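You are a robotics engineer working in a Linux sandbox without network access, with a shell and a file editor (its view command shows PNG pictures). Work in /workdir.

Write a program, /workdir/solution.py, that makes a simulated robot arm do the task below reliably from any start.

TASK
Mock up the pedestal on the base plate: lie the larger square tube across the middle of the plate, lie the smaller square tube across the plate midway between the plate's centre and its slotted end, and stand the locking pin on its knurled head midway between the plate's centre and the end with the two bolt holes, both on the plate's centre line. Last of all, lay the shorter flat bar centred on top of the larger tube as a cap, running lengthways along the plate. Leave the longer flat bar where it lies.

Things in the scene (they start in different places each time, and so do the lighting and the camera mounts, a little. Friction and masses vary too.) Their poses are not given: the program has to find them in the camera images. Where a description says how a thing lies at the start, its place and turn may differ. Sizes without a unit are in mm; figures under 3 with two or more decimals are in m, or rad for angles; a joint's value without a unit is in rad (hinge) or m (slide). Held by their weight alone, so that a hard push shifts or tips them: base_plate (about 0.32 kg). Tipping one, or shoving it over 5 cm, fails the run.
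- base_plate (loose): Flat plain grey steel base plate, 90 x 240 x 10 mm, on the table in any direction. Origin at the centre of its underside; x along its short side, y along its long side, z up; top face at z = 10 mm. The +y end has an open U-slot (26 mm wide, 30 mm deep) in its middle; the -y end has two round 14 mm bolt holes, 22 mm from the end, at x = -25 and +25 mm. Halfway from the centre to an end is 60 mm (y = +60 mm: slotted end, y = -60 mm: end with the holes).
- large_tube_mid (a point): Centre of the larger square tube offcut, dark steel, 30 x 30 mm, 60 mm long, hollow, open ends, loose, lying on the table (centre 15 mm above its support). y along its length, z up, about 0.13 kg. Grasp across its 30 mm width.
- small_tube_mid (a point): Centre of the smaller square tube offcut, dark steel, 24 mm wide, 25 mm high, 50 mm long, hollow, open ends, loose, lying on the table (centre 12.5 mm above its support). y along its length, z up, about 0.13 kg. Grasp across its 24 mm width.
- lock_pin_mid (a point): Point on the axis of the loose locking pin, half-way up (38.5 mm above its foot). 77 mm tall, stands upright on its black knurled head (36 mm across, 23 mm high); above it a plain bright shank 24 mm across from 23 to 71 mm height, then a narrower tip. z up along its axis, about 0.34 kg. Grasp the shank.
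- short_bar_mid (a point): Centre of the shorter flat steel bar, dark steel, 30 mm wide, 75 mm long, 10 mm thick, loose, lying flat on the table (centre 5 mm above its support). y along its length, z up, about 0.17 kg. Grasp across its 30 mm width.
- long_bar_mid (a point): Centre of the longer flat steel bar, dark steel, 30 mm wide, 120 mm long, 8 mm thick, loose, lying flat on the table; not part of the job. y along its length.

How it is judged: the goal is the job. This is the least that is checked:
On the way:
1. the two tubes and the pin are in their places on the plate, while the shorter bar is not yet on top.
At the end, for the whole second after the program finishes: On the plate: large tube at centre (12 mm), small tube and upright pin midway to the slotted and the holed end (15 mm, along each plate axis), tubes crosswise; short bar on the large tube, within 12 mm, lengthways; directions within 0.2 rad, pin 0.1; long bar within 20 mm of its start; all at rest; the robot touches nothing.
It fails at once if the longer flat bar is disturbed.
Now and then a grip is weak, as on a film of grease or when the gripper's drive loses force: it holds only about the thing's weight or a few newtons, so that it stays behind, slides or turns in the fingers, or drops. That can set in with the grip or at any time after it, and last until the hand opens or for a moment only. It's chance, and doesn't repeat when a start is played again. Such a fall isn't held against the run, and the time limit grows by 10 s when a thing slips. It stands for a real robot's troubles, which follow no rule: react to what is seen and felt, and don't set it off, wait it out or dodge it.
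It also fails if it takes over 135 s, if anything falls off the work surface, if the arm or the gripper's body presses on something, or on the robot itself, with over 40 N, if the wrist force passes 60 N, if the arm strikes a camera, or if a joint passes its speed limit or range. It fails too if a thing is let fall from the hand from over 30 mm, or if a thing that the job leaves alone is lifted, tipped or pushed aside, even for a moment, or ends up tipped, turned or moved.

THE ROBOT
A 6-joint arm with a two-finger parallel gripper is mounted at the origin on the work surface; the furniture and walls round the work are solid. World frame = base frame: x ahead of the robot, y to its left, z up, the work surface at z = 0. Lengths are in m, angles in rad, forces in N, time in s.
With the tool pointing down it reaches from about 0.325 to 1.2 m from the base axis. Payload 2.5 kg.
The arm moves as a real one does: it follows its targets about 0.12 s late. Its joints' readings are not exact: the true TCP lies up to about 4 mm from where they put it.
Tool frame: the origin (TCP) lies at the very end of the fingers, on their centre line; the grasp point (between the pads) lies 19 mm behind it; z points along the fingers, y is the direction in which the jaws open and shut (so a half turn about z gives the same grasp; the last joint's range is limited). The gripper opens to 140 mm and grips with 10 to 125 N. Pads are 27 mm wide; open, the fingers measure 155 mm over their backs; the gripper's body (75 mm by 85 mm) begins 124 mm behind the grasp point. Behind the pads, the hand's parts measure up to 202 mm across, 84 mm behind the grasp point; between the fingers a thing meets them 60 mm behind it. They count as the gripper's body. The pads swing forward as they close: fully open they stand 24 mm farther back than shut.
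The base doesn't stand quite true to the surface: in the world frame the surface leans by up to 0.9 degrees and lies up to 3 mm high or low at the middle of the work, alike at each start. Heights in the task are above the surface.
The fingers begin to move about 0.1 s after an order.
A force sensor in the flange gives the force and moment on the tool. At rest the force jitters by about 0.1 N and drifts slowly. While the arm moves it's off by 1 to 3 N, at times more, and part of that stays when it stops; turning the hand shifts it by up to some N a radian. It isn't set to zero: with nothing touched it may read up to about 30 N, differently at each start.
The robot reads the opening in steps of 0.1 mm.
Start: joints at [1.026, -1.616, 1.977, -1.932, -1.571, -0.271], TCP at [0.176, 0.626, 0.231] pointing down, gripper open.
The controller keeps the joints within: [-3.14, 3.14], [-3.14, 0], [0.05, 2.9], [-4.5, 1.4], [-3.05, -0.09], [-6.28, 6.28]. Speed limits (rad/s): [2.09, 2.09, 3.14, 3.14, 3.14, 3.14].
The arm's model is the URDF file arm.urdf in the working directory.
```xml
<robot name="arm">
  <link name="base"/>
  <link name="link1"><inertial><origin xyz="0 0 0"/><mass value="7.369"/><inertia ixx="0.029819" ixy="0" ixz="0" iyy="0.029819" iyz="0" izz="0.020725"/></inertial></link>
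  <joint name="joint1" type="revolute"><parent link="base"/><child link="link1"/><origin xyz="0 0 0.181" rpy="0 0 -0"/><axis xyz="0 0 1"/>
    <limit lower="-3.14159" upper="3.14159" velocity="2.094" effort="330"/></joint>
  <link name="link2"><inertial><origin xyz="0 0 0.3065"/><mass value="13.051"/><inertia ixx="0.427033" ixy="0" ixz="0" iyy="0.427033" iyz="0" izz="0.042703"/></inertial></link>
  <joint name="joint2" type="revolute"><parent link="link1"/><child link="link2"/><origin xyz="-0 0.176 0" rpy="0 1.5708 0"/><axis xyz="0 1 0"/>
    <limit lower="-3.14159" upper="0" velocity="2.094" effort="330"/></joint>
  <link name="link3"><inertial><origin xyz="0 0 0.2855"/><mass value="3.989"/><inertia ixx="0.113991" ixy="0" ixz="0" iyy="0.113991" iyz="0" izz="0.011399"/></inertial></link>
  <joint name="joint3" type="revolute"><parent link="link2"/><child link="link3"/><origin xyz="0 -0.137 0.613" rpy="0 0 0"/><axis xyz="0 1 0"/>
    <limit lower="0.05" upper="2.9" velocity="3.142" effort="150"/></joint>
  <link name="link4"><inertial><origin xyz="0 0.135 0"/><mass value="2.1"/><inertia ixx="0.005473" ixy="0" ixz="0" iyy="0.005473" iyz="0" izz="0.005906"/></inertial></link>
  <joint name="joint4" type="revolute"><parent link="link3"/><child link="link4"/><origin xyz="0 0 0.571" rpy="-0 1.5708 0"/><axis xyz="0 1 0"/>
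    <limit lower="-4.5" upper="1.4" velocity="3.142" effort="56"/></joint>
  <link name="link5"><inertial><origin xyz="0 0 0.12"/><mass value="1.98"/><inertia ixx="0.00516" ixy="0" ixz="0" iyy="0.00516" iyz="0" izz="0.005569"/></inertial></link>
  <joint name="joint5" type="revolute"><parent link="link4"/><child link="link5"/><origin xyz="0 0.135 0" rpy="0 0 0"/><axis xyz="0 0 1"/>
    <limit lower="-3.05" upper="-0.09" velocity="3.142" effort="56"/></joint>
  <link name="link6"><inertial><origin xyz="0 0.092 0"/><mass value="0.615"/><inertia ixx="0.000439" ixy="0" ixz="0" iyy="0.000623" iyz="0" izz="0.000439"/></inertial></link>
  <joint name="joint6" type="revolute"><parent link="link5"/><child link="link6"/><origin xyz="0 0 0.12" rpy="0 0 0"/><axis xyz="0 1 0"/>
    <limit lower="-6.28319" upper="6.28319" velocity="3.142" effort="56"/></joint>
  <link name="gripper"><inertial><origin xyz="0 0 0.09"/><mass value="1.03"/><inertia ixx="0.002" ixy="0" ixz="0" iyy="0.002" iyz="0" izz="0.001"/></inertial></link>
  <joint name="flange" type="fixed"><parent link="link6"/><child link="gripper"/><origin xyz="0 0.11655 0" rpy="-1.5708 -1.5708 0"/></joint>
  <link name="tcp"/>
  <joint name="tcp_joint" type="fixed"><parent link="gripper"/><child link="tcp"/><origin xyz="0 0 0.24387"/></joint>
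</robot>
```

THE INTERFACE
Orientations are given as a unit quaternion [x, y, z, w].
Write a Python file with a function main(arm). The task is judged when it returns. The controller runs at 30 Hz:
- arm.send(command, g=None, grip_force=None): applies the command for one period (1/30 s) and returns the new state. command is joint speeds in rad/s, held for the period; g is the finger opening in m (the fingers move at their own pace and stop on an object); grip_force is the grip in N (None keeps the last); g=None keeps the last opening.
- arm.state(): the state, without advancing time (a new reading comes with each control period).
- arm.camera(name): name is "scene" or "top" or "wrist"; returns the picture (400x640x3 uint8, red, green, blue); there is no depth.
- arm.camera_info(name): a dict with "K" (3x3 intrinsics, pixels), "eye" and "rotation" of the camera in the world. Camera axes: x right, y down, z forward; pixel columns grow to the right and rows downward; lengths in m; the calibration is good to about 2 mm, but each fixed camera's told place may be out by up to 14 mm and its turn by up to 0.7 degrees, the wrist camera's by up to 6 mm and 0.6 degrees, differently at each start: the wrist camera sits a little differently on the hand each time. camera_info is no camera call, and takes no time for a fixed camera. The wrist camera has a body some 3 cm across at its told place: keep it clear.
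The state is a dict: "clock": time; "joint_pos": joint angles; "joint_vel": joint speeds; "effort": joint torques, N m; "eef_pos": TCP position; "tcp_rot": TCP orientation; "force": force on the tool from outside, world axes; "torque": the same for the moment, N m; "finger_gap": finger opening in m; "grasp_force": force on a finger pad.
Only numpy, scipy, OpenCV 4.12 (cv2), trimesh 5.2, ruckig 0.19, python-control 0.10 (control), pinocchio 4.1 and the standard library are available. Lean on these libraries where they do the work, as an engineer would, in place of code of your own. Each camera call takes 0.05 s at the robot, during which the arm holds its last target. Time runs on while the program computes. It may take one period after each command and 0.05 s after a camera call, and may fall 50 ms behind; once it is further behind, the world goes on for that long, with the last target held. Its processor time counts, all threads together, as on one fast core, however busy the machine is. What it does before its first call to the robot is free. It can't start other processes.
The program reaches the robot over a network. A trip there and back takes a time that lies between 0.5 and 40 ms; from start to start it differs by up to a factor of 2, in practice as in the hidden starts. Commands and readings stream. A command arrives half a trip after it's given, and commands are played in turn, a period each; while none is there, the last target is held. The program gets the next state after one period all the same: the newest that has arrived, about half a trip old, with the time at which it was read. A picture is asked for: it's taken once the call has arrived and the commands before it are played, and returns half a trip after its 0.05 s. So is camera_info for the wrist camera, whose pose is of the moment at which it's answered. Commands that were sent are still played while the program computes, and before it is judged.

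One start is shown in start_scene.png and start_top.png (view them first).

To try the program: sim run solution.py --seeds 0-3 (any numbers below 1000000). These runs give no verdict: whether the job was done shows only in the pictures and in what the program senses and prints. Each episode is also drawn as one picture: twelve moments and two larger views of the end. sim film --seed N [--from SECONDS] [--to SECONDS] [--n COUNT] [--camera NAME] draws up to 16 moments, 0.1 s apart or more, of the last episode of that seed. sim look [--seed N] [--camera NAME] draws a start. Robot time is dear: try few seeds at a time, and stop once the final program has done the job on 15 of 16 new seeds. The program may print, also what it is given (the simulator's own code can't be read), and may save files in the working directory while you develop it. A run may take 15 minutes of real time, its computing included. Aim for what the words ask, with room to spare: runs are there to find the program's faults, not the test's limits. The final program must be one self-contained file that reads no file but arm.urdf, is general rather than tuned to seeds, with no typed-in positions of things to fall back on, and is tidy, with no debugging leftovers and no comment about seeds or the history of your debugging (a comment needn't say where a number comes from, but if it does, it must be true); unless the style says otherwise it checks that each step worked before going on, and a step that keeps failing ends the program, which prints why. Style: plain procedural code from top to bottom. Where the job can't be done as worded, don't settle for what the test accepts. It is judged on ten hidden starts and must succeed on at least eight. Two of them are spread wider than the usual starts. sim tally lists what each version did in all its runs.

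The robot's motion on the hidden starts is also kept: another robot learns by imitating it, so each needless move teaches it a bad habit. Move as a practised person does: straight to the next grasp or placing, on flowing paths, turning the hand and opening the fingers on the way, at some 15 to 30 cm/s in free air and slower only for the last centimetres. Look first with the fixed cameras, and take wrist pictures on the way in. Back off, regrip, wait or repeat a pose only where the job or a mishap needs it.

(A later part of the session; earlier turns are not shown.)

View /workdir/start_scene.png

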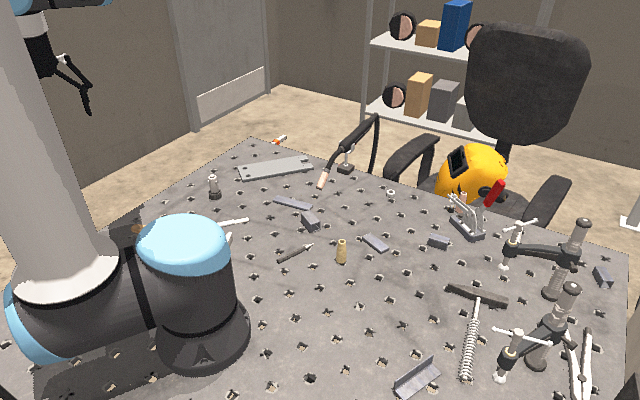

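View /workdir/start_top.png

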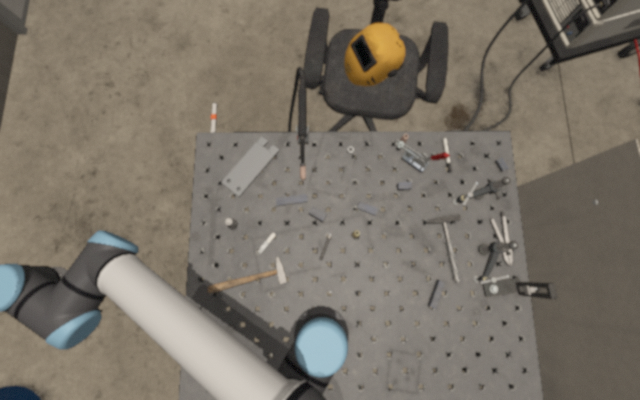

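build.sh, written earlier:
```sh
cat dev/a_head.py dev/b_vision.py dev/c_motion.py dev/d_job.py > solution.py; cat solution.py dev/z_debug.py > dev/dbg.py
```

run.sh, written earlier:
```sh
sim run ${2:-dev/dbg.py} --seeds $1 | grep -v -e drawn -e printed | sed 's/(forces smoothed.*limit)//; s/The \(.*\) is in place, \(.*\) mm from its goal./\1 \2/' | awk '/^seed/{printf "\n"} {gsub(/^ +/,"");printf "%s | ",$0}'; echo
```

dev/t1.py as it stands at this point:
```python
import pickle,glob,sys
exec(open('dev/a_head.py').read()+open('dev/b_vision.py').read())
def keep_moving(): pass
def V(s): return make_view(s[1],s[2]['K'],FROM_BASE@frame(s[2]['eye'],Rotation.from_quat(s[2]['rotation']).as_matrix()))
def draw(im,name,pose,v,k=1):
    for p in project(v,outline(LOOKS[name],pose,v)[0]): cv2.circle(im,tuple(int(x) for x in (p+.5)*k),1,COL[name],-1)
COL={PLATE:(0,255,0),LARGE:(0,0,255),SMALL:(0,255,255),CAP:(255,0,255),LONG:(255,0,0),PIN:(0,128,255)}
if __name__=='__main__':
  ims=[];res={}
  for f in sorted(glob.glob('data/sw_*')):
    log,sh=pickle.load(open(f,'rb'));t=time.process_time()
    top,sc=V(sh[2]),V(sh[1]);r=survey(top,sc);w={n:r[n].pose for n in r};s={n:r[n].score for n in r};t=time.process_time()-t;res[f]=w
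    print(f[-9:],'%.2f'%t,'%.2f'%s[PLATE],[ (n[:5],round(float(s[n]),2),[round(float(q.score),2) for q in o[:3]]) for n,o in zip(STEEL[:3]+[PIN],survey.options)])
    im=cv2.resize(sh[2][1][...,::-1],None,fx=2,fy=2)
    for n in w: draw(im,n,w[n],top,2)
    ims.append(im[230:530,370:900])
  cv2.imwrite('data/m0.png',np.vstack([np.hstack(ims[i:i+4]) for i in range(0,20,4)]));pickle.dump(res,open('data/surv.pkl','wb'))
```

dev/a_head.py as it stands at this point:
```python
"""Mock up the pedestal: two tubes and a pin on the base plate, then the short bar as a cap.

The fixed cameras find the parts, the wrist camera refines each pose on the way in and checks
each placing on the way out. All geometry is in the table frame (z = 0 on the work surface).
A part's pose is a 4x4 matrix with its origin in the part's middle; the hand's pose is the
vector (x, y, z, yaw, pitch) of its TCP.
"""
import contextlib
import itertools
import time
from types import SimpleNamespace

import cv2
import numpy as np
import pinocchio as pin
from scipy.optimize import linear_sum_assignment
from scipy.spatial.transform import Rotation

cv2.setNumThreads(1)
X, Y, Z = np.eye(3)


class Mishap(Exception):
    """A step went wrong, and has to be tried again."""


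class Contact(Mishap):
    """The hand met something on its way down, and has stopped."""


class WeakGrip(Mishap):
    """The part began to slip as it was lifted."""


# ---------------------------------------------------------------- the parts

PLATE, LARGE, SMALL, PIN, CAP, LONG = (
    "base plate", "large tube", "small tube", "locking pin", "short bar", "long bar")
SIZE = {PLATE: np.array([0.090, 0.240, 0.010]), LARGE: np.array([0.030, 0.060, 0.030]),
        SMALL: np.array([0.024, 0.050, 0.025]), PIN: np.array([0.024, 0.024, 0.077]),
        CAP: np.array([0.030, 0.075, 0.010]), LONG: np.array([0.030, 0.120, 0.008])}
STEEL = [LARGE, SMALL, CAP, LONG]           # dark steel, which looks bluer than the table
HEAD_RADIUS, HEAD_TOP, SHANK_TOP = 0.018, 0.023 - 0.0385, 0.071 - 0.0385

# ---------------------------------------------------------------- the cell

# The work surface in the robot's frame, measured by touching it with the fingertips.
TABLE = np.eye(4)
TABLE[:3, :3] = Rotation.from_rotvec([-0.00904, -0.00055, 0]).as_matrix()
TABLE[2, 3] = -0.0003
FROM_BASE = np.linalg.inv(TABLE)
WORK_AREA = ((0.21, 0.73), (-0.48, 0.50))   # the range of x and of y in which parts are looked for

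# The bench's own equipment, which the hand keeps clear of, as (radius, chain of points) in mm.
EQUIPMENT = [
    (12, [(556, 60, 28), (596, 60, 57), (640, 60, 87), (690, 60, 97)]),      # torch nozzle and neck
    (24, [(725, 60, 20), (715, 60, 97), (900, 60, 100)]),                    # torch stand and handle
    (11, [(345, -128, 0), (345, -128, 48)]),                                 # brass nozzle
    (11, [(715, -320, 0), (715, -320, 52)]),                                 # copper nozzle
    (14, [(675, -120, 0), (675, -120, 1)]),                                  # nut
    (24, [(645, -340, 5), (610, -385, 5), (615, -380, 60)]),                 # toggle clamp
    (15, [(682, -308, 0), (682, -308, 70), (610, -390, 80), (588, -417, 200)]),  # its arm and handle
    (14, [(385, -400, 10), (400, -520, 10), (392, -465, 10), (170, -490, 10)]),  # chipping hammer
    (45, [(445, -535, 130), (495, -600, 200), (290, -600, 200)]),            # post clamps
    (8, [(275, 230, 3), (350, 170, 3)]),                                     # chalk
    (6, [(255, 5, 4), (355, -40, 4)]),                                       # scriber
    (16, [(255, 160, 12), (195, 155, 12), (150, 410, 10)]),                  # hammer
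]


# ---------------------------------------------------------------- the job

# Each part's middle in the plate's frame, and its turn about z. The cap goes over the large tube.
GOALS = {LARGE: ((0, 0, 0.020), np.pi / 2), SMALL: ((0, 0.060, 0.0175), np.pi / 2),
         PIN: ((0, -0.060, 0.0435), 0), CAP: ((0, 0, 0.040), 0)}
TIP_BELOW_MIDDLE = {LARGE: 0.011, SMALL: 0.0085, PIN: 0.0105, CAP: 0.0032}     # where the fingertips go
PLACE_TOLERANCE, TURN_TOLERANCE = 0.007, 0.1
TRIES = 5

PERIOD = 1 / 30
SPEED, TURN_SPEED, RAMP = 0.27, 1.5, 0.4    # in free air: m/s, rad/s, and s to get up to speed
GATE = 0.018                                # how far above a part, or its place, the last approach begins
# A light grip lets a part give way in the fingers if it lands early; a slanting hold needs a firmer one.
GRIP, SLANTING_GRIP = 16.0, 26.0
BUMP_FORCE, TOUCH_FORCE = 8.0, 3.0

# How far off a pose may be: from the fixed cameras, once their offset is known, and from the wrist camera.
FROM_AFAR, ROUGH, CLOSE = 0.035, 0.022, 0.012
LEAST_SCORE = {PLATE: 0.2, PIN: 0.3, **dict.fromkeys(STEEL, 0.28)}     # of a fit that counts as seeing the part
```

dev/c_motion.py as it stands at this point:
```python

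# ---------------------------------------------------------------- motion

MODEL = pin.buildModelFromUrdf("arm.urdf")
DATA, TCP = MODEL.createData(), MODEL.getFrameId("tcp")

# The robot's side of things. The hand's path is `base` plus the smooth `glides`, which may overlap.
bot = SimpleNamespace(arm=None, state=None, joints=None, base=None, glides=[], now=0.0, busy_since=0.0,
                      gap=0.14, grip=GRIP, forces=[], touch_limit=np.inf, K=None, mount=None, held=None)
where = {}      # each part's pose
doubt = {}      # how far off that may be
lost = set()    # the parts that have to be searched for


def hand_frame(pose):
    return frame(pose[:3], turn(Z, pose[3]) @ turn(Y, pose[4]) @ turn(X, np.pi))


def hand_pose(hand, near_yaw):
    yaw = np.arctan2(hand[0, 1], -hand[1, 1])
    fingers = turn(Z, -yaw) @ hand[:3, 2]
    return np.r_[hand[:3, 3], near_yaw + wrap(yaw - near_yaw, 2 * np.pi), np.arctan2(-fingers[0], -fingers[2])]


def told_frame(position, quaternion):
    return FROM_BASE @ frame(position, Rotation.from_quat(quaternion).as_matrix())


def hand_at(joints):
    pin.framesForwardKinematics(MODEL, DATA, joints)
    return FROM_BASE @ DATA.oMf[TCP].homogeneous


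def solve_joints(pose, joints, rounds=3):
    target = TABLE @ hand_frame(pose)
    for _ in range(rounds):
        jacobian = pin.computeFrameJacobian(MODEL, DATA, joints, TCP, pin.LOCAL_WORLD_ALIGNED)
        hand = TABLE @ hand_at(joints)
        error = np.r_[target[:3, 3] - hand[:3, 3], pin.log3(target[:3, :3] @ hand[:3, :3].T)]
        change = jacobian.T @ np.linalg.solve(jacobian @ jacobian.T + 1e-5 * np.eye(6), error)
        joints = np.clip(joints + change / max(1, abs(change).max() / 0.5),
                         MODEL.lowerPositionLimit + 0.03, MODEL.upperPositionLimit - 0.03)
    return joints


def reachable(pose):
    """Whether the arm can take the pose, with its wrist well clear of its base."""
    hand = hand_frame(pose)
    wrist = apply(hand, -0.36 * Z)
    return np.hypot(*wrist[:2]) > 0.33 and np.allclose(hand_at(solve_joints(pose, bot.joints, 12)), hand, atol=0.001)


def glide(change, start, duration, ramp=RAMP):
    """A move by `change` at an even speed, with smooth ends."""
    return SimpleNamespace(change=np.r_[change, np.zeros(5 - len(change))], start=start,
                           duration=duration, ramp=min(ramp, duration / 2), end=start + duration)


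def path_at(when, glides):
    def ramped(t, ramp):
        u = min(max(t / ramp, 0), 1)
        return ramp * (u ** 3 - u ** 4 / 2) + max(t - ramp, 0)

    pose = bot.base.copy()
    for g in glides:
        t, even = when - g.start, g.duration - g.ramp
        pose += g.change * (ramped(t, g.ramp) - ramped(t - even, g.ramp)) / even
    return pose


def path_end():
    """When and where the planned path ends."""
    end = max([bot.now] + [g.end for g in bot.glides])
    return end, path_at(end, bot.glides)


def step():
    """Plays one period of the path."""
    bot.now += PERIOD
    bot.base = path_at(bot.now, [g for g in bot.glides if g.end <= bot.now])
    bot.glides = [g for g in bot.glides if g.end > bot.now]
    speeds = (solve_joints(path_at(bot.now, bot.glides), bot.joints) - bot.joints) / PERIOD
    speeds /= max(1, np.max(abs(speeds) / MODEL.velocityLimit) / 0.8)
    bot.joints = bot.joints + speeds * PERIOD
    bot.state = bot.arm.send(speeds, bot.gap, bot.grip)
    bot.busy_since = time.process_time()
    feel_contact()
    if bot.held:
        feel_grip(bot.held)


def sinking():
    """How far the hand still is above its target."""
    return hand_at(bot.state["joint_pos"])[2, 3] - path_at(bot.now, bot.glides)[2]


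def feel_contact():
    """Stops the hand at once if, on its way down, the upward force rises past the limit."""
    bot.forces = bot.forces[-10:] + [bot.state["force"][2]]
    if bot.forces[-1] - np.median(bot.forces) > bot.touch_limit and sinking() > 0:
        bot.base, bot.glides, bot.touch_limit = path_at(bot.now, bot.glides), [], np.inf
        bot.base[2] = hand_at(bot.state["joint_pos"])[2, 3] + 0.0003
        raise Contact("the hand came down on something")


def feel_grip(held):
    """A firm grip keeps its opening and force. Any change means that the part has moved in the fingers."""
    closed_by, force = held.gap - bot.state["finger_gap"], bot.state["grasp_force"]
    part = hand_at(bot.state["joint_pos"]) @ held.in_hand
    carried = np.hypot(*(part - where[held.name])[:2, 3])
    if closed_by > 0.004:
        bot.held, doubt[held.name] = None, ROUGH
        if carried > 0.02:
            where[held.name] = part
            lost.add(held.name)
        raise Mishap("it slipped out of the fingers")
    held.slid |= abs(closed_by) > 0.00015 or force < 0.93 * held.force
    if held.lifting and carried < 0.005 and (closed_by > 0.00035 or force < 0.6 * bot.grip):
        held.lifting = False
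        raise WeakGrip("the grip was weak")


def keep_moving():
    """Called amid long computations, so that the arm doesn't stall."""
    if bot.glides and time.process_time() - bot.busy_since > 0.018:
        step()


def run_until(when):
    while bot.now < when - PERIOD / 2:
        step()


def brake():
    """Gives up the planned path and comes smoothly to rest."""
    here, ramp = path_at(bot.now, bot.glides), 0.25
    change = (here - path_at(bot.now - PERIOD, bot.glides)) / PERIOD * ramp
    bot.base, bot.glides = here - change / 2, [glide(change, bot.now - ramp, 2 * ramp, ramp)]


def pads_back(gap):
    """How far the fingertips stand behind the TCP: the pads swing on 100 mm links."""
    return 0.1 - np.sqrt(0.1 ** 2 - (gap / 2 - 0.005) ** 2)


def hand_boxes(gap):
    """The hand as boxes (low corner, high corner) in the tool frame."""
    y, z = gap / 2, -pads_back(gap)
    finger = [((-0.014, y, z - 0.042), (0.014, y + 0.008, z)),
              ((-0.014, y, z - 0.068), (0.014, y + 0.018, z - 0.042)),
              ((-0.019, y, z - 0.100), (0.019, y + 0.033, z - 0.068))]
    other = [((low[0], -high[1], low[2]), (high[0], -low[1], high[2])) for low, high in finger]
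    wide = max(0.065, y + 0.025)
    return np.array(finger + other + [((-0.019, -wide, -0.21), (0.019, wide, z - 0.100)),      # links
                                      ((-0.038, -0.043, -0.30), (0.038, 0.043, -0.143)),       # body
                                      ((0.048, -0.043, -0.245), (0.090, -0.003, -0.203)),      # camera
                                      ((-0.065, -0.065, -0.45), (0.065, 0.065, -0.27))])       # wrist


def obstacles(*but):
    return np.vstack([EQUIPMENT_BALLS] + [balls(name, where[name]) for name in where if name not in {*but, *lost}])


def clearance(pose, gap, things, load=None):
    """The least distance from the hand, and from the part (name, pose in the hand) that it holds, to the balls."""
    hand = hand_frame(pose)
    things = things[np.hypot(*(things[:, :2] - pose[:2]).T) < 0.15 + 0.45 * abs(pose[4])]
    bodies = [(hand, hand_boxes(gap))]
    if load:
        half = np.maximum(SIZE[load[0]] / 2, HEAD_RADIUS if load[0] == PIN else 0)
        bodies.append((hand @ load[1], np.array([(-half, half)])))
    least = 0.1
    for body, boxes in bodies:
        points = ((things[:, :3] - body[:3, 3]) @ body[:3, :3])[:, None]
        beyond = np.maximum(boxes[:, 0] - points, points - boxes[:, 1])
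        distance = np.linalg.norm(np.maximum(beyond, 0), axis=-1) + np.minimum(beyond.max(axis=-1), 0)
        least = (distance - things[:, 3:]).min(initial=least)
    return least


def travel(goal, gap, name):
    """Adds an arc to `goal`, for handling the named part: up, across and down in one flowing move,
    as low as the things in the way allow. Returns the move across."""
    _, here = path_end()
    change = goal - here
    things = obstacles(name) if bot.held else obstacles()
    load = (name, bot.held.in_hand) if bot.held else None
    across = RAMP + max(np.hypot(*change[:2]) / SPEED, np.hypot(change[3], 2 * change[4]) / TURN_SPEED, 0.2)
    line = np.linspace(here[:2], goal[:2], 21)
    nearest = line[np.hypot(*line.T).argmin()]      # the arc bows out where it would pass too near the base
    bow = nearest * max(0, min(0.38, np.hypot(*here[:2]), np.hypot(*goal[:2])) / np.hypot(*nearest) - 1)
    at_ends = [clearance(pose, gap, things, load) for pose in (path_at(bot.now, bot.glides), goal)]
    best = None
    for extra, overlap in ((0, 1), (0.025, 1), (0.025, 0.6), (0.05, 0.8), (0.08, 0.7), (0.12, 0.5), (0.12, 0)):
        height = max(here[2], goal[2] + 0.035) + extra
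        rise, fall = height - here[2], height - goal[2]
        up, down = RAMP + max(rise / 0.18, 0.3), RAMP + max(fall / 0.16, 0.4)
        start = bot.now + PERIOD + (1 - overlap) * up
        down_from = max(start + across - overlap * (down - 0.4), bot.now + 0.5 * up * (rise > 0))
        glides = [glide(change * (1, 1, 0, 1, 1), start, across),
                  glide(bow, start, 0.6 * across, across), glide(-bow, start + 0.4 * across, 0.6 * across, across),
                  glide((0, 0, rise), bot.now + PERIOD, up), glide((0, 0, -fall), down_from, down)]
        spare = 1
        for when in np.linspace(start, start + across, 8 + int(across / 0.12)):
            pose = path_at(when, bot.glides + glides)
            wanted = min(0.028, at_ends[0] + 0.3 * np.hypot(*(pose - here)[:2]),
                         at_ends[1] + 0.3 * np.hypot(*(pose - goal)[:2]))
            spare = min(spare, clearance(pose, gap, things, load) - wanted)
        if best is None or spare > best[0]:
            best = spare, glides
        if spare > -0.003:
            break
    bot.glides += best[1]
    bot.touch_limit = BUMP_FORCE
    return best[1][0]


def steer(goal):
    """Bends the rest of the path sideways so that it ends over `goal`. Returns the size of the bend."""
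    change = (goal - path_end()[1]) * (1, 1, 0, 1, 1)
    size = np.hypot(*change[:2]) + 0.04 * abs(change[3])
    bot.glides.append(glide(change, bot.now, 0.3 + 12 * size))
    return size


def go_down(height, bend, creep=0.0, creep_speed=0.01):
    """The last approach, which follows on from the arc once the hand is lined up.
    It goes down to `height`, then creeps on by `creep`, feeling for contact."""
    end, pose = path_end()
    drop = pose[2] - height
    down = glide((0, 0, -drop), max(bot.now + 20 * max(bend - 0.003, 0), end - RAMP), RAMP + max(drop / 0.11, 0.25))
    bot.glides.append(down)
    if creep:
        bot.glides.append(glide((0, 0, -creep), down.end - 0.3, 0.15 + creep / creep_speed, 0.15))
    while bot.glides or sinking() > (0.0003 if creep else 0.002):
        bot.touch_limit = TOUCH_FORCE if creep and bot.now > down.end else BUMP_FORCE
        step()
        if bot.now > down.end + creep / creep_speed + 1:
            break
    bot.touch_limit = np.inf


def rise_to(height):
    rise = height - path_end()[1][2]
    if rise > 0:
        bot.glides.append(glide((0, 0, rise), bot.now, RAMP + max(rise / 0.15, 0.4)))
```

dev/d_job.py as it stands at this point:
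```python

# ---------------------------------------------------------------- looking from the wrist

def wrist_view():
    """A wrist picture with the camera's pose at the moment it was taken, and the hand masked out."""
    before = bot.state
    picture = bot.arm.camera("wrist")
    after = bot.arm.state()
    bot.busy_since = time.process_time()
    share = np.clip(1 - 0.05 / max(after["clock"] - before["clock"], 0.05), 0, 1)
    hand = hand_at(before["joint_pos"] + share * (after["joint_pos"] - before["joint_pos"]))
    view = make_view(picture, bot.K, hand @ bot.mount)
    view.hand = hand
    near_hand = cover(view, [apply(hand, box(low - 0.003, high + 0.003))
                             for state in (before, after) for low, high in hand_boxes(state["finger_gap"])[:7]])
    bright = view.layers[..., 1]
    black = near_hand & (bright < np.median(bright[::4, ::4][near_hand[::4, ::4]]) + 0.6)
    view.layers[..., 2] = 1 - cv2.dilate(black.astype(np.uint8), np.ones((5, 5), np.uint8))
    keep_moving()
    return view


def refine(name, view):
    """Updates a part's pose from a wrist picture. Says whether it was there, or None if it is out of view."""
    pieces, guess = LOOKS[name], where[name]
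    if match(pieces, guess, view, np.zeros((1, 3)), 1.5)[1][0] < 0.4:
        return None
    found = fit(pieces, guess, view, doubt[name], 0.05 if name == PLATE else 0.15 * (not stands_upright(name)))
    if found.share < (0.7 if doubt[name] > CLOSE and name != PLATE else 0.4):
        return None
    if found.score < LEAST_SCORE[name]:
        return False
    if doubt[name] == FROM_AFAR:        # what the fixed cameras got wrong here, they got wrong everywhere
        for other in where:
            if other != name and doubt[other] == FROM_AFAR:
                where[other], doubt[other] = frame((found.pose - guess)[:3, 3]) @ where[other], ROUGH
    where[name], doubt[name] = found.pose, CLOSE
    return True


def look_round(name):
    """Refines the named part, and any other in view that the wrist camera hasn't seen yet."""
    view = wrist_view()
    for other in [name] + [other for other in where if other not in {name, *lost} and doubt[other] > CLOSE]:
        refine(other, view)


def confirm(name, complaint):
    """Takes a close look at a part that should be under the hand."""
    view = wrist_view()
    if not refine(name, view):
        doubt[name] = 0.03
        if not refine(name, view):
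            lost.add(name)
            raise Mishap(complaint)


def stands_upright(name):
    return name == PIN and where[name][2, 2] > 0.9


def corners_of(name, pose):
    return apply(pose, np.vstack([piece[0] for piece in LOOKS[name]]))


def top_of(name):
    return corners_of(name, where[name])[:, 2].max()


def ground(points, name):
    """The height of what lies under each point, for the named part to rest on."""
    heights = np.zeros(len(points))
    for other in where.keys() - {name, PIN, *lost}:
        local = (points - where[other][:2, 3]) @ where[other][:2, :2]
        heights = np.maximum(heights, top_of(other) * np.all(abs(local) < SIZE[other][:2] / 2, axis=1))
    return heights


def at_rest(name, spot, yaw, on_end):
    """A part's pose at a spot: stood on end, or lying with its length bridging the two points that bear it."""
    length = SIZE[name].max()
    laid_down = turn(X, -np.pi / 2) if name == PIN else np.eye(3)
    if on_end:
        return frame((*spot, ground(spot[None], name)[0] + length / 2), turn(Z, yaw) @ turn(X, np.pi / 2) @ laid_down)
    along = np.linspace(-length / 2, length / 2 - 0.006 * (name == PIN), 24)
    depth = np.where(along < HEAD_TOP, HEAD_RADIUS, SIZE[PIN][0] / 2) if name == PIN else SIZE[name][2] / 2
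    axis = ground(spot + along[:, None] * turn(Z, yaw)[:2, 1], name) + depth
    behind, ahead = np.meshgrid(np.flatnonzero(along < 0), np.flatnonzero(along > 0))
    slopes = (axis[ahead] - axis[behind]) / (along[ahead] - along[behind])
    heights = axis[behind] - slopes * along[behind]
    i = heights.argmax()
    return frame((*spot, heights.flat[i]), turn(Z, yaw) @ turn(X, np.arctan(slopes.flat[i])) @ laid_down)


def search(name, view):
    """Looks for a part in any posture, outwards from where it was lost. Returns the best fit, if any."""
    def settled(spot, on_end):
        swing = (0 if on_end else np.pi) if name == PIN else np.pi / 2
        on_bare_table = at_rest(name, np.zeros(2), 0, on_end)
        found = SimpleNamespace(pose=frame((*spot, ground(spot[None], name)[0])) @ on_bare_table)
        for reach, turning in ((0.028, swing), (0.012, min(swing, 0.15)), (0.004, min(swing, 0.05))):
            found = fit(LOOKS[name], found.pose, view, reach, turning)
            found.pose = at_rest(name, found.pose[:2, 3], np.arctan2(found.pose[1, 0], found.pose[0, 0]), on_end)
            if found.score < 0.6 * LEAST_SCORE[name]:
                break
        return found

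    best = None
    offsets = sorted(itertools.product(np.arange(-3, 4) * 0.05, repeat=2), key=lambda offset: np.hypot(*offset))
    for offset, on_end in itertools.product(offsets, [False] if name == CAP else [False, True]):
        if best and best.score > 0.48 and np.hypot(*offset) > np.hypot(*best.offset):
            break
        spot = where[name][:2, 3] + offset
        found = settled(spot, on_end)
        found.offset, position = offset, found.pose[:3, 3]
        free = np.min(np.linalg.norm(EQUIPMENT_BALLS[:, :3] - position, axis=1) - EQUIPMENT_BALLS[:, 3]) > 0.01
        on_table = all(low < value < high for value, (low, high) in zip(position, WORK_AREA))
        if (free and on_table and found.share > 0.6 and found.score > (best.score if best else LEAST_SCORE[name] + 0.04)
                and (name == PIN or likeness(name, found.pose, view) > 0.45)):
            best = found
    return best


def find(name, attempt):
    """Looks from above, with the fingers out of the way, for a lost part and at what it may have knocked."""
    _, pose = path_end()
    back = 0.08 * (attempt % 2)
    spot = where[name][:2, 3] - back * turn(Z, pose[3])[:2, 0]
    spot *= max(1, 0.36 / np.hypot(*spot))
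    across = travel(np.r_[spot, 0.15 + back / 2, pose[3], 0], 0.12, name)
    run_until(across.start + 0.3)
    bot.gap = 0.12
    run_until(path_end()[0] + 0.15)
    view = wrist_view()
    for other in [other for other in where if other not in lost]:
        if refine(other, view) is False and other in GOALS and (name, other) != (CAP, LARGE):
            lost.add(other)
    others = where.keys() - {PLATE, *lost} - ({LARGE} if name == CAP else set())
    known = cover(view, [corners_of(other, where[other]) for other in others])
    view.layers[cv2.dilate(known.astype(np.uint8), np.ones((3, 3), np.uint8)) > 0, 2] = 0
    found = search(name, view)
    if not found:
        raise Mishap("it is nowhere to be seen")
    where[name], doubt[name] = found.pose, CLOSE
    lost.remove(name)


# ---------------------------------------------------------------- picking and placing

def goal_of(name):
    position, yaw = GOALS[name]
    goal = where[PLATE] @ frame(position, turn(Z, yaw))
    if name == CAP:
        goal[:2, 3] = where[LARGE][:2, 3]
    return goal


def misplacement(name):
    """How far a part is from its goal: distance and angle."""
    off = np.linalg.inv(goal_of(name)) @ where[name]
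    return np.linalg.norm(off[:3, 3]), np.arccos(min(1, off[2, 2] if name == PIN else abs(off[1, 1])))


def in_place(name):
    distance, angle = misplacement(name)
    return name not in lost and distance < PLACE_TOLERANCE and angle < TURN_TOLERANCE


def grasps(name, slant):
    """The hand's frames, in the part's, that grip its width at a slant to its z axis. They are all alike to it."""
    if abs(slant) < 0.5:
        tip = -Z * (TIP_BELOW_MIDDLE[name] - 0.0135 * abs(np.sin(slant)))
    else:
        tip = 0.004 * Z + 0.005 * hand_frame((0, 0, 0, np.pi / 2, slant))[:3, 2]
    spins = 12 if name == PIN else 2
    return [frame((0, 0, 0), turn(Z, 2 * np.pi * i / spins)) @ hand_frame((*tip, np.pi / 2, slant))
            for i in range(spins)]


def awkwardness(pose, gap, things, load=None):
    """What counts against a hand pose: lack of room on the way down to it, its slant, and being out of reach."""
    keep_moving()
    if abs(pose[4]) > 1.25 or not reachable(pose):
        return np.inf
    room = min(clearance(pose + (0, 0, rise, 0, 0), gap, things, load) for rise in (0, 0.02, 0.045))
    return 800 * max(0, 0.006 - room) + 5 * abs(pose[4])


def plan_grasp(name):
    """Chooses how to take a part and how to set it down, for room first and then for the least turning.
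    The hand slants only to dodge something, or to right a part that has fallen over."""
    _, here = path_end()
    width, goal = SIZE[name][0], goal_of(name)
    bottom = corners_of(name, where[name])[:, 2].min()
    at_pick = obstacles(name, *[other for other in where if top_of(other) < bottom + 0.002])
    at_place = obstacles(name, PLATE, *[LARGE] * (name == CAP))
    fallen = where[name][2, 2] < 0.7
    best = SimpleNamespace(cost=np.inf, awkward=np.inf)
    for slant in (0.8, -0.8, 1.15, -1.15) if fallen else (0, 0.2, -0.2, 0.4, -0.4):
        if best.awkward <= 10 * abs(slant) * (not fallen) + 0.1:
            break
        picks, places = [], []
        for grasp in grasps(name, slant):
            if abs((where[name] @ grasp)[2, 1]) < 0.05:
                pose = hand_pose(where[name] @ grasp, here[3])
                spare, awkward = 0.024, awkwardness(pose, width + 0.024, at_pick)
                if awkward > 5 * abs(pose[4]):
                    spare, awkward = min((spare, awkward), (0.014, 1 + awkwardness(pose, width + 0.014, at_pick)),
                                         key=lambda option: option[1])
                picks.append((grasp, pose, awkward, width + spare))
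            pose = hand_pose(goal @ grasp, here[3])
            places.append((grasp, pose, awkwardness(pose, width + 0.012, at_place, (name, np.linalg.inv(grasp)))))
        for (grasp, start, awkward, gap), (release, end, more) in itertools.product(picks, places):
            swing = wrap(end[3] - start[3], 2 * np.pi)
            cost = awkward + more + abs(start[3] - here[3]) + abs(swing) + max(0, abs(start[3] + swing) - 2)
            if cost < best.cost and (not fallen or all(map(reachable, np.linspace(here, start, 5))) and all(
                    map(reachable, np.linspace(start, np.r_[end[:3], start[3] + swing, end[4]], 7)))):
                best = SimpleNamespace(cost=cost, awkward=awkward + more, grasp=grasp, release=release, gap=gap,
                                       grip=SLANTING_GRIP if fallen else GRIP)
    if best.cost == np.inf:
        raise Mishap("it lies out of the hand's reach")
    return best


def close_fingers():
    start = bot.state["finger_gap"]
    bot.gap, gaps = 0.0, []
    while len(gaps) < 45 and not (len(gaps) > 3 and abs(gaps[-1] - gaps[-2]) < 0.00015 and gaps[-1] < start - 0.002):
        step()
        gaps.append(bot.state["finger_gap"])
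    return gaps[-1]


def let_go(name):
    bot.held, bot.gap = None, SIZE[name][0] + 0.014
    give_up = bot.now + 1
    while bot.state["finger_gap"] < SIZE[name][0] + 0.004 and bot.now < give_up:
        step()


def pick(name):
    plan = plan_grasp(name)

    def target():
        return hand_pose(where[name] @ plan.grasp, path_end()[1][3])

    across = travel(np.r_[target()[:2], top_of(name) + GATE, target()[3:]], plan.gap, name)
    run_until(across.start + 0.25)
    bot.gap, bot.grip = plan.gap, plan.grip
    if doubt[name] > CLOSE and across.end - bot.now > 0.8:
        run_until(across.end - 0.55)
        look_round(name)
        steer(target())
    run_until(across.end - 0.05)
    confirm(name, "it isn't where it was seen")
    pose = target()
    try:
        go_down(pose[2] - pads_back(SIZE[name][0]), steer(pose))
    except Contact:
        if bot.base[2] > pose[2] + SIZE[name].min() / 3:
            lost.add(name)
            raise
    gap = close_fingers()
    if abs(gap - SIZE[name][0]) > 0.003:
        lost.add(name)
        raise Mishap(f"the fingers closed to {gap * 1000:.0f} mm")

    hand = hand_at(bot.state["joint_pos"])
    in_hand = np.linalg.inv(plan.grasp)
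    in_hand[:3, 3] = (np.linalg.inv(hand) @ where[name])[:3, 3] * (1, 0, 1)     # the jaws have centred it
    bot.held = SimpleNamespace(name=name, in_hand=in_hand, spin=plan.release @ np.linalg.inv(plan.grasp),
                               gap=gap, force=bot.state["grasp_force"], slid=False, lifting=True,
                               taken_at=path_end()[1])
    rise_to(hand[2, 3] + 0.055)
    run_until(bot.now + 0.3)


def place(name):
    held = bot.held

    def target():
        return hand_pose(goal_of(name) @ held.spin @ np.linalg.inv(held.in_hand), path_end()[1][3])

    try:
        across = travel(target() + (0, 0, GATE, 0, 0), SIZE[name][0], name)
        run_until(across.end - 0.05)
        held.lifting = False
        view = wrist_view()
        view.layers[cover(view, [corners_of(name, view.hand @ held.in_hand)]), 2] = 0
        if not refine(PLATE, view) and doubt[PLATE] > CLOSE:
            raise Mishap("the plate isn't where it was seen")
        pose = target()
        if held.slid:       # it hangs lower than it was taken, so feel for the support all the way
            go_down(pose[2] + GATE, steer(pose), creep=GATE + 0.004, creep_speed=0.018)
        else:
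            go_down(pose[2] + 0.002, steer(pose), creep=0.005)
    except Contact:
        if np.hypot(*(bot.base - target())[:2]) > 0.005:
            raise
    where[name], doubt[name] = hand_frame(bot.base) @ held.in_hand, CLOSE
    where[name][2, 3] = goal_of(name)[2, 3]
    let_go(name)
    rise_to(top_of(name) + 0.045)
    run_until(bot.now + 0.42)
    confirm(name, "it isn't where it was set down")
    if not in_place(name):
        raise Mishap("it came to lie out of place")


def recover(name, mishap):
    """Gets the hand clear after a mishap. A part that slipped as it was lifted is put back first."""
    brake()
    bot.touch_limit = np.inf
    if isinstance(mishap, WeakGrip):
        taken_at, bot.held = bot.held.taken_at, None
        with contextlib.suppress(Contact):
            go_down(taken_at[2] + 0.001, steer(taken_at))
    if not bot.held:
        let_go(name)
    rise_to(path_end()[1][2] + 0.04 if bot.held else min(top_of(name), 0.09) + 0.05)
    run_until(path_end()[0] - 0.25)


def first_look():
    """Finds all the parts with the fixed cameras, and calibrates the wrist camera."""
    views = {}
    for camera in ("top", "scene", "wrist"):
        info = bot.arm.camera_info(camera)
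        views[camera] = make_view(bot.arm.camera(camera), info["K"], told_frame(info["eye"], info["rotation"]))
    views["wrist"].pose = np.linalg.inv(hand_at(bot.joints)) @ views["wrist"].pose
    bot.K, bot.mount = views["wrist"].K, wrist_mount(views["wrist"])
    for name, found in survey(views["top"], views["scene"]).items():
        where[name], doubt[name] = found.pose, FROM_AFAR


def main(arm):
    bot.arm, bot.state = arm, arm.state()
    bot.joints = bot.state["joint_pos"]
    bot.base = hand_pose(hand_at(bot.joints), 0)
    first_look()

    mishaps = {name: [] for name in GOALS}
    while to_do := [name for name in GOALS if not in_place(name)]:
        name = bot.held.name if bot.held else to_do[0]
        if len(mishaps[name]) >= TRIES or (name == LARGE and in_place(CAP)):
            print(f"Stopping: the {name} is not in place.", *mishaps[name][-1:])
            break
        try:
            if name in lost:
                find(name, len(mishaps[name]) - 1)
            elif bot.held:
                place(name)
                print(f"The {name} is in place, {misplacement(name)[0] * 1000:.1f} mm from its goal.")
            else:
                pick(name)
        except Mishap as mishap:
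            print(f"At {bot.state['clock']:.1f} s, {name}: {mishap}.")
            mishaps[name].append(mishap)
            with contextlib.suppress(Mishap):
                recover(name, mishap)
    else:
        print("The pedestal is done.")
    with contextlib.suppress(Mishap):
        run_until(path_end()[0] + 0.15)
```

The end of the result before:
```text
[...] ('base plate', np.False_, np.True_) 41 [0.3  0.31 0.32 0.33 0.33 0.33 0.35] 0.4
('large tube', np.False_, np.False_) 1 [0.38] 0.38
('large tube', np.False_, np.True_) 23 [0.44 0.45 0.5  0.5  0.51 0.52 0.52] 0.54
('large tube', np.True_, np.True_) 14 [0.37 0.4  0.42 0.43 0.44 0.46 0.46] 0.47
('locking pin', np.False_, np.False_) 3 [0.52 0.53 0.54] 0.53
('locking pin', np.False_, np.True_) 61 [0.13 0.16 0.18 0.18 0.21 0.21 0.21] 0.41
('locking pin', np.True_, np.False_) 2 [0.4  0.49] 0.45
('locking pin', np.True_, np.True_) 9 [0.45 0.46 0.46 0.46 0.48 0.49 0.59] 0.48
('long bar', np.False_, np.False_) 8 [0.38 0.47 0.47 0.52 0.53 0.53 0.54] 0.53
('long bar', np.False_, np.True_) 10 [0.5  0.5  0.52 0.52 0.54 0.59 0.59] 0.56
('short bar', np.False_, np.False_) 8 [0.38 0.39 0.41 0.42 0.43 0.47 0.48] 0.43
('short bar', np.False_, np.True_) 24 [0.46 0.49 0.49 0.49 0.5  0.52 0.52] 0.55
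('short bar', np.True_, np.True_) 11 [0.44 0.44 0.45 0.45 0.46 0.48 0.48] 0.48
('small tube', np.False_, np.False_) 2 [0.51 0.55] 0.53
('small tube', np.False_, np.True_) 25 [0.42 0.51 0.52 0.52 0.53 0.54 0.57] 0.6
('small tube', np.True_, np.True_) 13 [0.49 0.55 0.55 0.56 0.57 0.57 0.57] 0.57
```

```bash
cd /workdir; python3 - <<'E'
def rep(s,a,b):
    assert s.count(a)==1,(a,s.count(a));return s.replace(a,b)
h=open('dev/a_head.py').read()
h=rep(h,"PLACE_TOLERANCE, TURN_TOLERANCE = 0.007, 0.1","PLACE_TOLERANCE = {LARGE: 0.007, SMALL: 0.009, PIN: 0.009, CAP: 0.007}\nTURN_TOLERANCE = 0.1")
h=h[:h.index("LEAST_SCORE")]+'''# Scores of a fit: enough for the plate, for a part where it is expected, for one that has moved, and beyond doubt.
PLATE_SEEN, SEEN, FOUND, CERTAIN = 0.2, 0.3, 0.37, 0.46
'''
h=rep(h,"a slanting hold needs a firmer one.\nGRIP, SLANTING_GRIP","an off-centre hold needs a firmer one.\nGRIP, FIRM_GRIP")
open('dev/a_head.py','w').write(h)

m=open('dev/c_motion.py').read()
m=rep(m,"lost = set()    # the parts that have to be searched for","lost = set()    # the parts that have to be searched for\nhome = {}       # where each part was first taken from\naside = set()   # the part that is in another's way, and goes back there for now")
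m=rep(m,"[2, 3] + 0.0003\n","[2, 3] + (0.0003 if bot.held else 0.0015)\n")
m=rep(m,"def go_down(height, bend, creep=0.0, creep_speed=0.01)","def go_down(height, bend, creep=0.0, creep_speed=0.009)")
open('dev/c_motion.py','w').write(m)

j=open('dev/d_job.py').read()
j=rep(j,"np.median(bright[::4, ::4][near_hand[::4, ::4]]) + 0.6","np.percentile(bright[::4, ::4][near_hand[::4, ::4]], 30) + 0.6")
j=rep(j,"def refine(name, view):","def refine(name, view, enough=SEEN):")
j=rep(j,"found.score < LEAST_SCORE[name]:","found.score < (PLATE_SEEN if name == PLATE else enough):")
j=rep(j,"        refine(other, view)\n\n\ndef confirm","        refine(other, view, FOUND)\n\n\ndef confirm")
j=rep(j,"doubt[name] = 0.03\n        if not refine(name, view):","doubt[name] = 0.03\n        if not refine(name, view, FOUND):")
a=j.index("def search(");b=j.index("# ---------------------------------------------------------------- picking")
j=j[:a]+'''def fit_at_rest(name, spot, on_end, view):
    """The best fit near a spot, in any direction, of a part that lies or stands on whatever is there."""
    swing = (0 if on_end else np.pi) if name == PIN else np.pi / 2
    pose = frame((*spot, ground(spot[None], name)[0])) @ at_rest(name, np.zeros(2), 0, on_end)
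    for reach, turning in ((0.028, swing), (0.012, min(swing, 0.15)), (0.004, min(swing, 0.05))):
        found = fit(LOOKS[name], pose, view, reach, turning)
        pose = at_rest(name, found.pose[:2, 3], np.arctan2(found.pose[1, 0], found.pose[0, 0]), on_end)
        if found.score < SEEN:
            break
    return found


def in_work_area(spot):
    return all(low < value < high for value, (low, high) in zip(spot, WORK_AREA))


def search(name, view):
    """Looks for a part in any posture, outwards from where it was lost. Returns the best fit."""
    best, best_distance = SimpleNamespace(score=0), 0
    offsets = sorted(itertools.product(np.arange(-3, 4) * 0.05, repeat=2), key=np.linalg.norm)
    for offset, on_end in itertools.product(offsets, [False] if name == CAP else [False, True]):
        spot, distance = where[name][:2, 3] + offset, np.linalg.norm(offset)
        if best.score > CERTAIN and distance > best_distance + 0.025:
            break
        if not in_work_area(spot):
            continue
        found = fit_at_rest(name, spot, on_end, view)
        position = found.pose[:3, 3]
        free = np.min(np.linalg.norm(EQUIPMENT_BALLS[:, :3] - position, axis=1) - EQUIPMENT_BALLS[:, 3]) > 0.01
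        if (found.score > best.score and found.share > 0.6 and free and in_work_area(position)
                and (name == PIN or likeness(name, found.pose, view) > 0.3)):
            best, best_distance = found, distance
    return best


def find(name, attempt):
    """Looks from above, with the fingers out of the way, for a lost part and for any that it has knocked."""
    _, pose = path_end()
    back = 0.08 * (attempt % 2)
    spot = where[name][:2, 3] - back * turn(Z, pose[3])[:2, 0]
    spot *= max(1, 0.36 / np.hypot(*spot))
    across = travel(np.r_[spot, 0.15 + back / 2, pose[3], 0], 0.12, name)
    run_until(across.start + 0.3)
    bot.gap = 0.12
    run_until(path_end()[0] + 0.15)
    view = wrist_view()
    refine(PLATE, view)
    for other in GOALS.keys() - lost:
        if np.linalg.norm((where[other] - where[name])[:2, 3]) < 0.15 and refine(other, view, FOUND) is False:
            lost.add(other)
    while lost:     # the clearest find is taken first, and masked out like the other known parts
        finds = {}
        for missing in lost:
            known = where.keys() - {PLATE, *lost} - ({LARGE} if missing == CAP else set())
            masked = SimpleNamespace(layers=view.layers.copy(), K=view.K, pose=view.pose)
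            masked.layers[cover(view, [corners_of(other, where[other]) for other in known]), 2] = 0
            finds[missing] = search(missing, masked)
        clearest = max(finds, key=lambda missing: finds[missing].score)
        if finds[clearest].score < (FOUND if attempt < 2 else SEEN):
            if name in lost:
                raise Mishap("it is nowhere to be seen")
            return
        where[clearest], doubt[clearest] = finds[clearest].pose, CLOSE
        lost.remove(clearest)


'''+j[b:]
j=rep(j,"def goal_of(name):\n","def goal_of(name):\n    if name in aside:\n        return home[name]\n")
j=rep(j,"distance < PLACE_TOLERANCE and","distance < PLACE_TOLERANCE[name] and")
j=rep(j,'''def grasps(name, slant):
    """The hand's frames, in the part's, that grip its width at a slant to its z axis. They are all alike to it."""
    if abs(slant) < 0.5:
        tip = -Z * (''','''def grasps(name, slant, shift):
    """The hand's frames, in the part's, that grip its width at a slant to its z axis and shifted along
    its length. They are all alike to the part."""
    if abs(slant) < 0.5:
        tip = shift * Y - Z * (''')
j=rep(j,'''    for slant in (0.8, -0.8, 1.15, -1.15) if fallen else (0, 0.2, -0.2, 0.4, -0.4):
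        if best.awkward <= 10 * abs(slant) * (not fallen) + 0.1:
            break
        picks, places = [], []
        for grasp in grasps(name, slant):
''','''    shifts = [0] if name == PIN else [0, 0.27 * SIZE[name][1], -0.27 * SIZE[name][1]]
    holds = [(slant, 0) for slant in (0.8, -0.8, 1.15, -1.15)] if fallen else itertools.product(
        (0, 0.2, -0.2, 0.4, -0.4), shifts)
    for slant, shift in holds:
        if best.awkward <= 10 * abs(slant) * (not fallen) + 100 * abs(shift) + 0.1:
            continue
        picks, places = [], []
        for grasp in grasps(name, slant, shift):
''')
j=rep(j,"picks.append((grasp, pose, awkward, width + spare))","picks.append((grasp, pose, awkward + 100 * abs(shift), width + spare))")
j=rep(j,"grip=SLANTING_GRIP if fallen else GRIP)","grip=FIRM_GRIP if fallen or shift else GRIP)")
j=rep(j,"The hand slants only to dodge something, or to right a part that has fallen over.","The hand slants, or grips off centre, only to dodge something or to right a part that has fallen over.")
j=rep(j,'''def pick(name):
    plan = plan_grasp(name)
''','''def pick(name, wary):
    """Takes a part. When `wary`, or short of room, the fingers feel their way down beside it."""
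    plan = plan_grasp(name)
''')
j=rep(j,'''    pose = target()
    try:
        go_down(pose[2] - pads_back(SIZE[name][0]), steer(pose))
''','''    home.setdefault(name, where[name])
    pose = target()
    height = pose[2] - pads_back(SIZE[name][0])
    creep = min(top_of(name) + 0.008 - height, 0.035) if wary or plan.awkward > 4 else 0
    try:
        go_down(height + creep, steer(pose), creep, 0.016)
''')
j=rep(j,"creep=GATE + 0.004, creep_speed=0.018","creep=GATE + 0.008, creep_speed=0.018")
j=rep(j,"creep=0.005)","creep=0.01)")
a=j.index("def first_look");
j=j[:a]+'''def next_part():
    """The part to handle next: the first that isn't in place, unless a later one has come to lie in its way."""
    if bot.held:
        return bot.held.name
    aside.clear()
    to_do = [name for name in GOALS if not in_place(name)]
    if not to_do or lost:
        return next((name for name in GOALS if name in lost), None)
    first = to_do[0]
    spots = np.vstack([balls(first, where[first]), balls(first, goal_of(first))])[:, :2]
    for other in to_do[1:] + [CAP] * (first == LARGE):
        if other in home and cdist(spots, balls(other, where[other])[:, :2]).min() < 0.022:
            if np.linalg.norm((where[other] - home[other])[:2, 3]) > 0.02:
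                aside.add(other)
                return other
    return first


'''+j[a:]
a=j.index("    mishaps = {name")
j=j[:a]+'''    mishaps, dropped = {name: [] for name in GOALS}, False
    while name := next_part():
        if len(mishaps[name]) >= TRIES or bot.state["clock"] > TIME_TO_STOP:
            print(f"Stopping: the {name} is not in place;", mishaps[name][-1] if mishaps[name] else "time is up")
            break
        try:
            if name in lost:
                dropped = True
                find(name, len(mishaps[name]) - 1)
            elif bot.held:
                place(name)
                print(f"The {name} is {'set aside' if aside else 'in place'}, "
                      f"{misplacement(name)[0] * 1000:.1f} mm from its goal.")
            else:
                pick(name, wary=dropped and bool(mishaps[name] or name in home))
        except Mishap as mishap:
            print(f"At {bot.state['clock']:.1f} s, {name}: {mishap}.")
            mishaps[name].append(mishap)
            with contextlib.suppress(Mishap):
                recover(name, mishap)
    else:
        print("The pedestal is done.")
    with contextlib.suppress(Mishap):
        run_until(path_end()[0] + 0.15)
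'''
# simpler: parts that were searched for are approached warily
j=rep(j,"    mishaps, dropped = {name: [] for name in GOALS}, False\n","    mishaps = {name: [] for name in GOALS}\n")
j=rep(j,"                dropped = True\n","")
j=rep(j,"pick(name, wary=dropped and bool(mishaps[name] or name in home))","pick(name)")
j=rep(j,'''def pick(name, wary):
    """Takes a part. When `wary`, or short of room, the fingers feel their way down beside it."""''','''def pick(name):
    """Takes a part. If it has been thrown about, or room is short, the fingers feel their way down beside it."""''')
j=rep(j,"    home.setdefault(name, where[name])\n","    strayed = np.linalg.norm((where[name] - home.setdefault(name, where[name]))[:3, 3]) > 0.015\n")
j=rep(j,"if wary or plan.awkward","if strayed or plan.awkward")
j=rep(j,"len(mishaps[name]) - 1)","max(0, len(mishaps[name]) - 1))")
open('dev/d_job.py','w').write(j)
h=open('dev/a_head.py').read()
h=rep(h,"TRIES = 5\n","TRIES, TIME_TO_STOP = 5, 128\n").replace("from scipy.spatial.transform","from scipy.spatial.distance import cdist\nfrom scipy.spatial.transform")
open('dev/a_head.py','w').write(h)
E
sh dev/build.sh; mk(){ (cat dev/dbg.py dev/inj.py; echo "$1") > dev/dbg2.py; }; mk "DROP={SMALL:.8,CAP:.85};TOPPLE=0"; sh dev/run.sh 1,3 dev/dbg2.py;  mk "DROP={LARGE:.7,PIN:.8,CAP:1.0};TOPPLE=0"; sh dev/run.sh 4,6 dev/dbg2.py
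```

```text

seed 1: stopped at 15.29 s: the program stopped with an error, or used up its computing time (15.29 s, 0.48 s of it while the program computed) | peaks : {'wrist_N': 9.47, 'joint_speed': 0.42} | Traceback (most recent call last): | File "/workdir/dev/dbg2.py", line 1038, in main | try:_main(arm) | ~~~~~^^^^^ | File "/workdir/dev/dbg2.py", line 1005, in main | find(name, max(0, len(mishaps[name]) - 1)) | ~~~~^^^^^^^^^^^^^^^^^^^^^^^^^^^^^^^^^^^^^^ | File "/workdir/dev/dbg2.py", line 766, in find | finds[missing] = search(missing, masked) | ~~~~~~^^^^^^^^^^^^^^^^^ | File "/workdir/dev/dbg2.py", line 736, in search | found = fit_at_rest(name, spot, on_end, view) | File "/workdir/dev/dbg2.py", line 715, in fit_at_rest | found = fit(LOOKS[name], pose, view, reach, turning) | File "/workdir/dev/dbg2.py", line 1032, in fit | if view.i>2:_L.fits.append((view.i,[n for n in LOOKS if LOOKS[n] is pieces][0],guess.copy(),r.pose.copy(),r.score,r.share)) | ^^^^^^ | AttributeError: 'types.SimpleNamespace' object has no attribute 'i' | key 32335 | down large tube 0.0  | large tube 0.3 | inject drop small tube [0.556 0.274 0.064] | At 12.9 s, small tube: it slipped out of the fingers. | 
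seed 3: stopped at 15.62 s: the program stopped with an error, or used up its computing time (15.62 s, 0.73 s of it while the program computed) | peaks : {'wrist_N': 12.23, 'joint_speed': 0.48} | Traceback (most recent call last): | File "/workdir/dev/dbg2.py", line 1038, in main | try:_main(arm) | ~~~~~^^^^^ | File "/workdir/dev/dbg2.py", line 1005, in main | find(name, max(0, len(mishaps[name]) - 1)) | ~~~~^^^^^^^^^^^^^^^^^^^^^^^^^^^^^^^^^^^^^^ | File "/workdir/dev/dbg2.py", line 766, in find | finds[missing] = search(missing, masked) | ~~~~~~^^^^^^^^^^^^^^^^^ | File "/workdir/dev/dbg2.py", line 736, in search | found = fit_at_rest(name, spot, on_end, view) | File "/workdir/dev/dbg2.py", line 715, in fit_at_rest | found = fit(LOOKS[name], pose, view, reach, turning) | File "/workdir/dev/dbg2.py", line 1032, in fit | if view.i>2:_L.fits.append((view.i,[n for n in LOOKS if LOOKS[n] is pieces][0],guess.copy(),r.pose.copy(),r.score,r.share)) | ^^^^^^ | AttributeError: 'types.SimpleNamespace' object has no attribute 'i' | key 33803 | down large tube 0.0  | large tube 0.8 | inject drop small tube [0.473 0.253 0.09 ] | At 13.3 s, small tube: it slipped out of the fingers. | 2 run | 

seed 4: stopped at 10.26 s: the program stopped with an error, or used up its computing time (10.26 s, 0.62 s of it while the program computed) | peaks : {'wrist_N': 3.5, 'joint_speed': 0.36} | Traceback (most recent call last): | File "/workdir/dev/dbg2.py", line 1038, in main | try:_main(arm) | ~~~~~^^^^^ | File "/workdir/dev/dbg2.py", line 1005, in main | find(name, max(0, len(mishaps[name]) - 1)) | ~~~~^^^^^^^^^^^^^^^^^^^^^^^^^^^^^^^^^^^^^^ | File "/workdir/dev/dbg2.py", line 766, in find | finds[missing] = search(missing, masked) | ~~~~~~^^^^^^^^^^^^^^^^^ | File "/workdir/dev/dbg2.py", line 736, in search | found = fit_at_rest(name, spot, on_end, view) | File "/workdir/dev/dbg2.py", line 715, in fit_at_rest | found = fit(LOOKS[name], pose, view, reach, turning) | File "/workdir/dev/dbg2.py",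 line 1032, in fit | if view.i>2:_L.fits.append((view.i,[n for n in LOOKS if LOOKS[n] is pieces][0],guess.copy(),r.pose.copy(),r.score,r.share)) | ^^^^^^ | AttributeError: 'types.SimpleNamespace' object has no attribute 'i' | key 33235 | inject drop large tube [0.587 0.096 0.116] | At 8.1 s, large tube: it slipped out of the fingers. | 
seed 6: stopped at 9.54 s: the program stopped with an error, or used up its computing time (9.54 s, 0.53 s of it while the program computed) | peaks : {'wrist_N': 2.93, 'joint_speed': 0.36} | Traceback (most recent call last): | File "/workdir/dev/dbg2.py", line 1038, in main | try:_main(arm) | ~~~~~^^^^^ | File "/workdir/dev/dbg2.py", line 1005, in main | find(name, max(0, len(mishaps[name]) - 1)) | ~~~~^^^^^^^^^^^^^^^^^^^^^^^^^^^^^^^^^^^^^^ | File "/workdir/dev/dbg2.py", line 766, in find | finds[missing] = search(missing, masked) | ~~~~~~^^^^^^^^^^^^^^^^^ | File "/workdir/dev/dbg2.py", line 736, in search | found = fit_at_rest(name, spot, on_end, view) | File "/workdir/dev/dbg2.py", line 715, in fit_at_rest | found = fit(LOOKS[name], pose, view, reach, turning) | File "/workdir/dev/dbg2.py", line 1032, in fit | if view.i>2:_L.fits.append((view.i,[n for n in LOOKS if LOOKS[n] is pieces][0],guess.copy(),r.pose.copy(),r.score,r.share)) | ^^^^^^ | AttributeError: 'types.SimpleNamespace' object has no attribute 'i' | key 32330 | inject drop large tube [0.524 0.098 0.091] | At 7.2 s, large tube: it slipped out of the fingers. | 2 run |
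```

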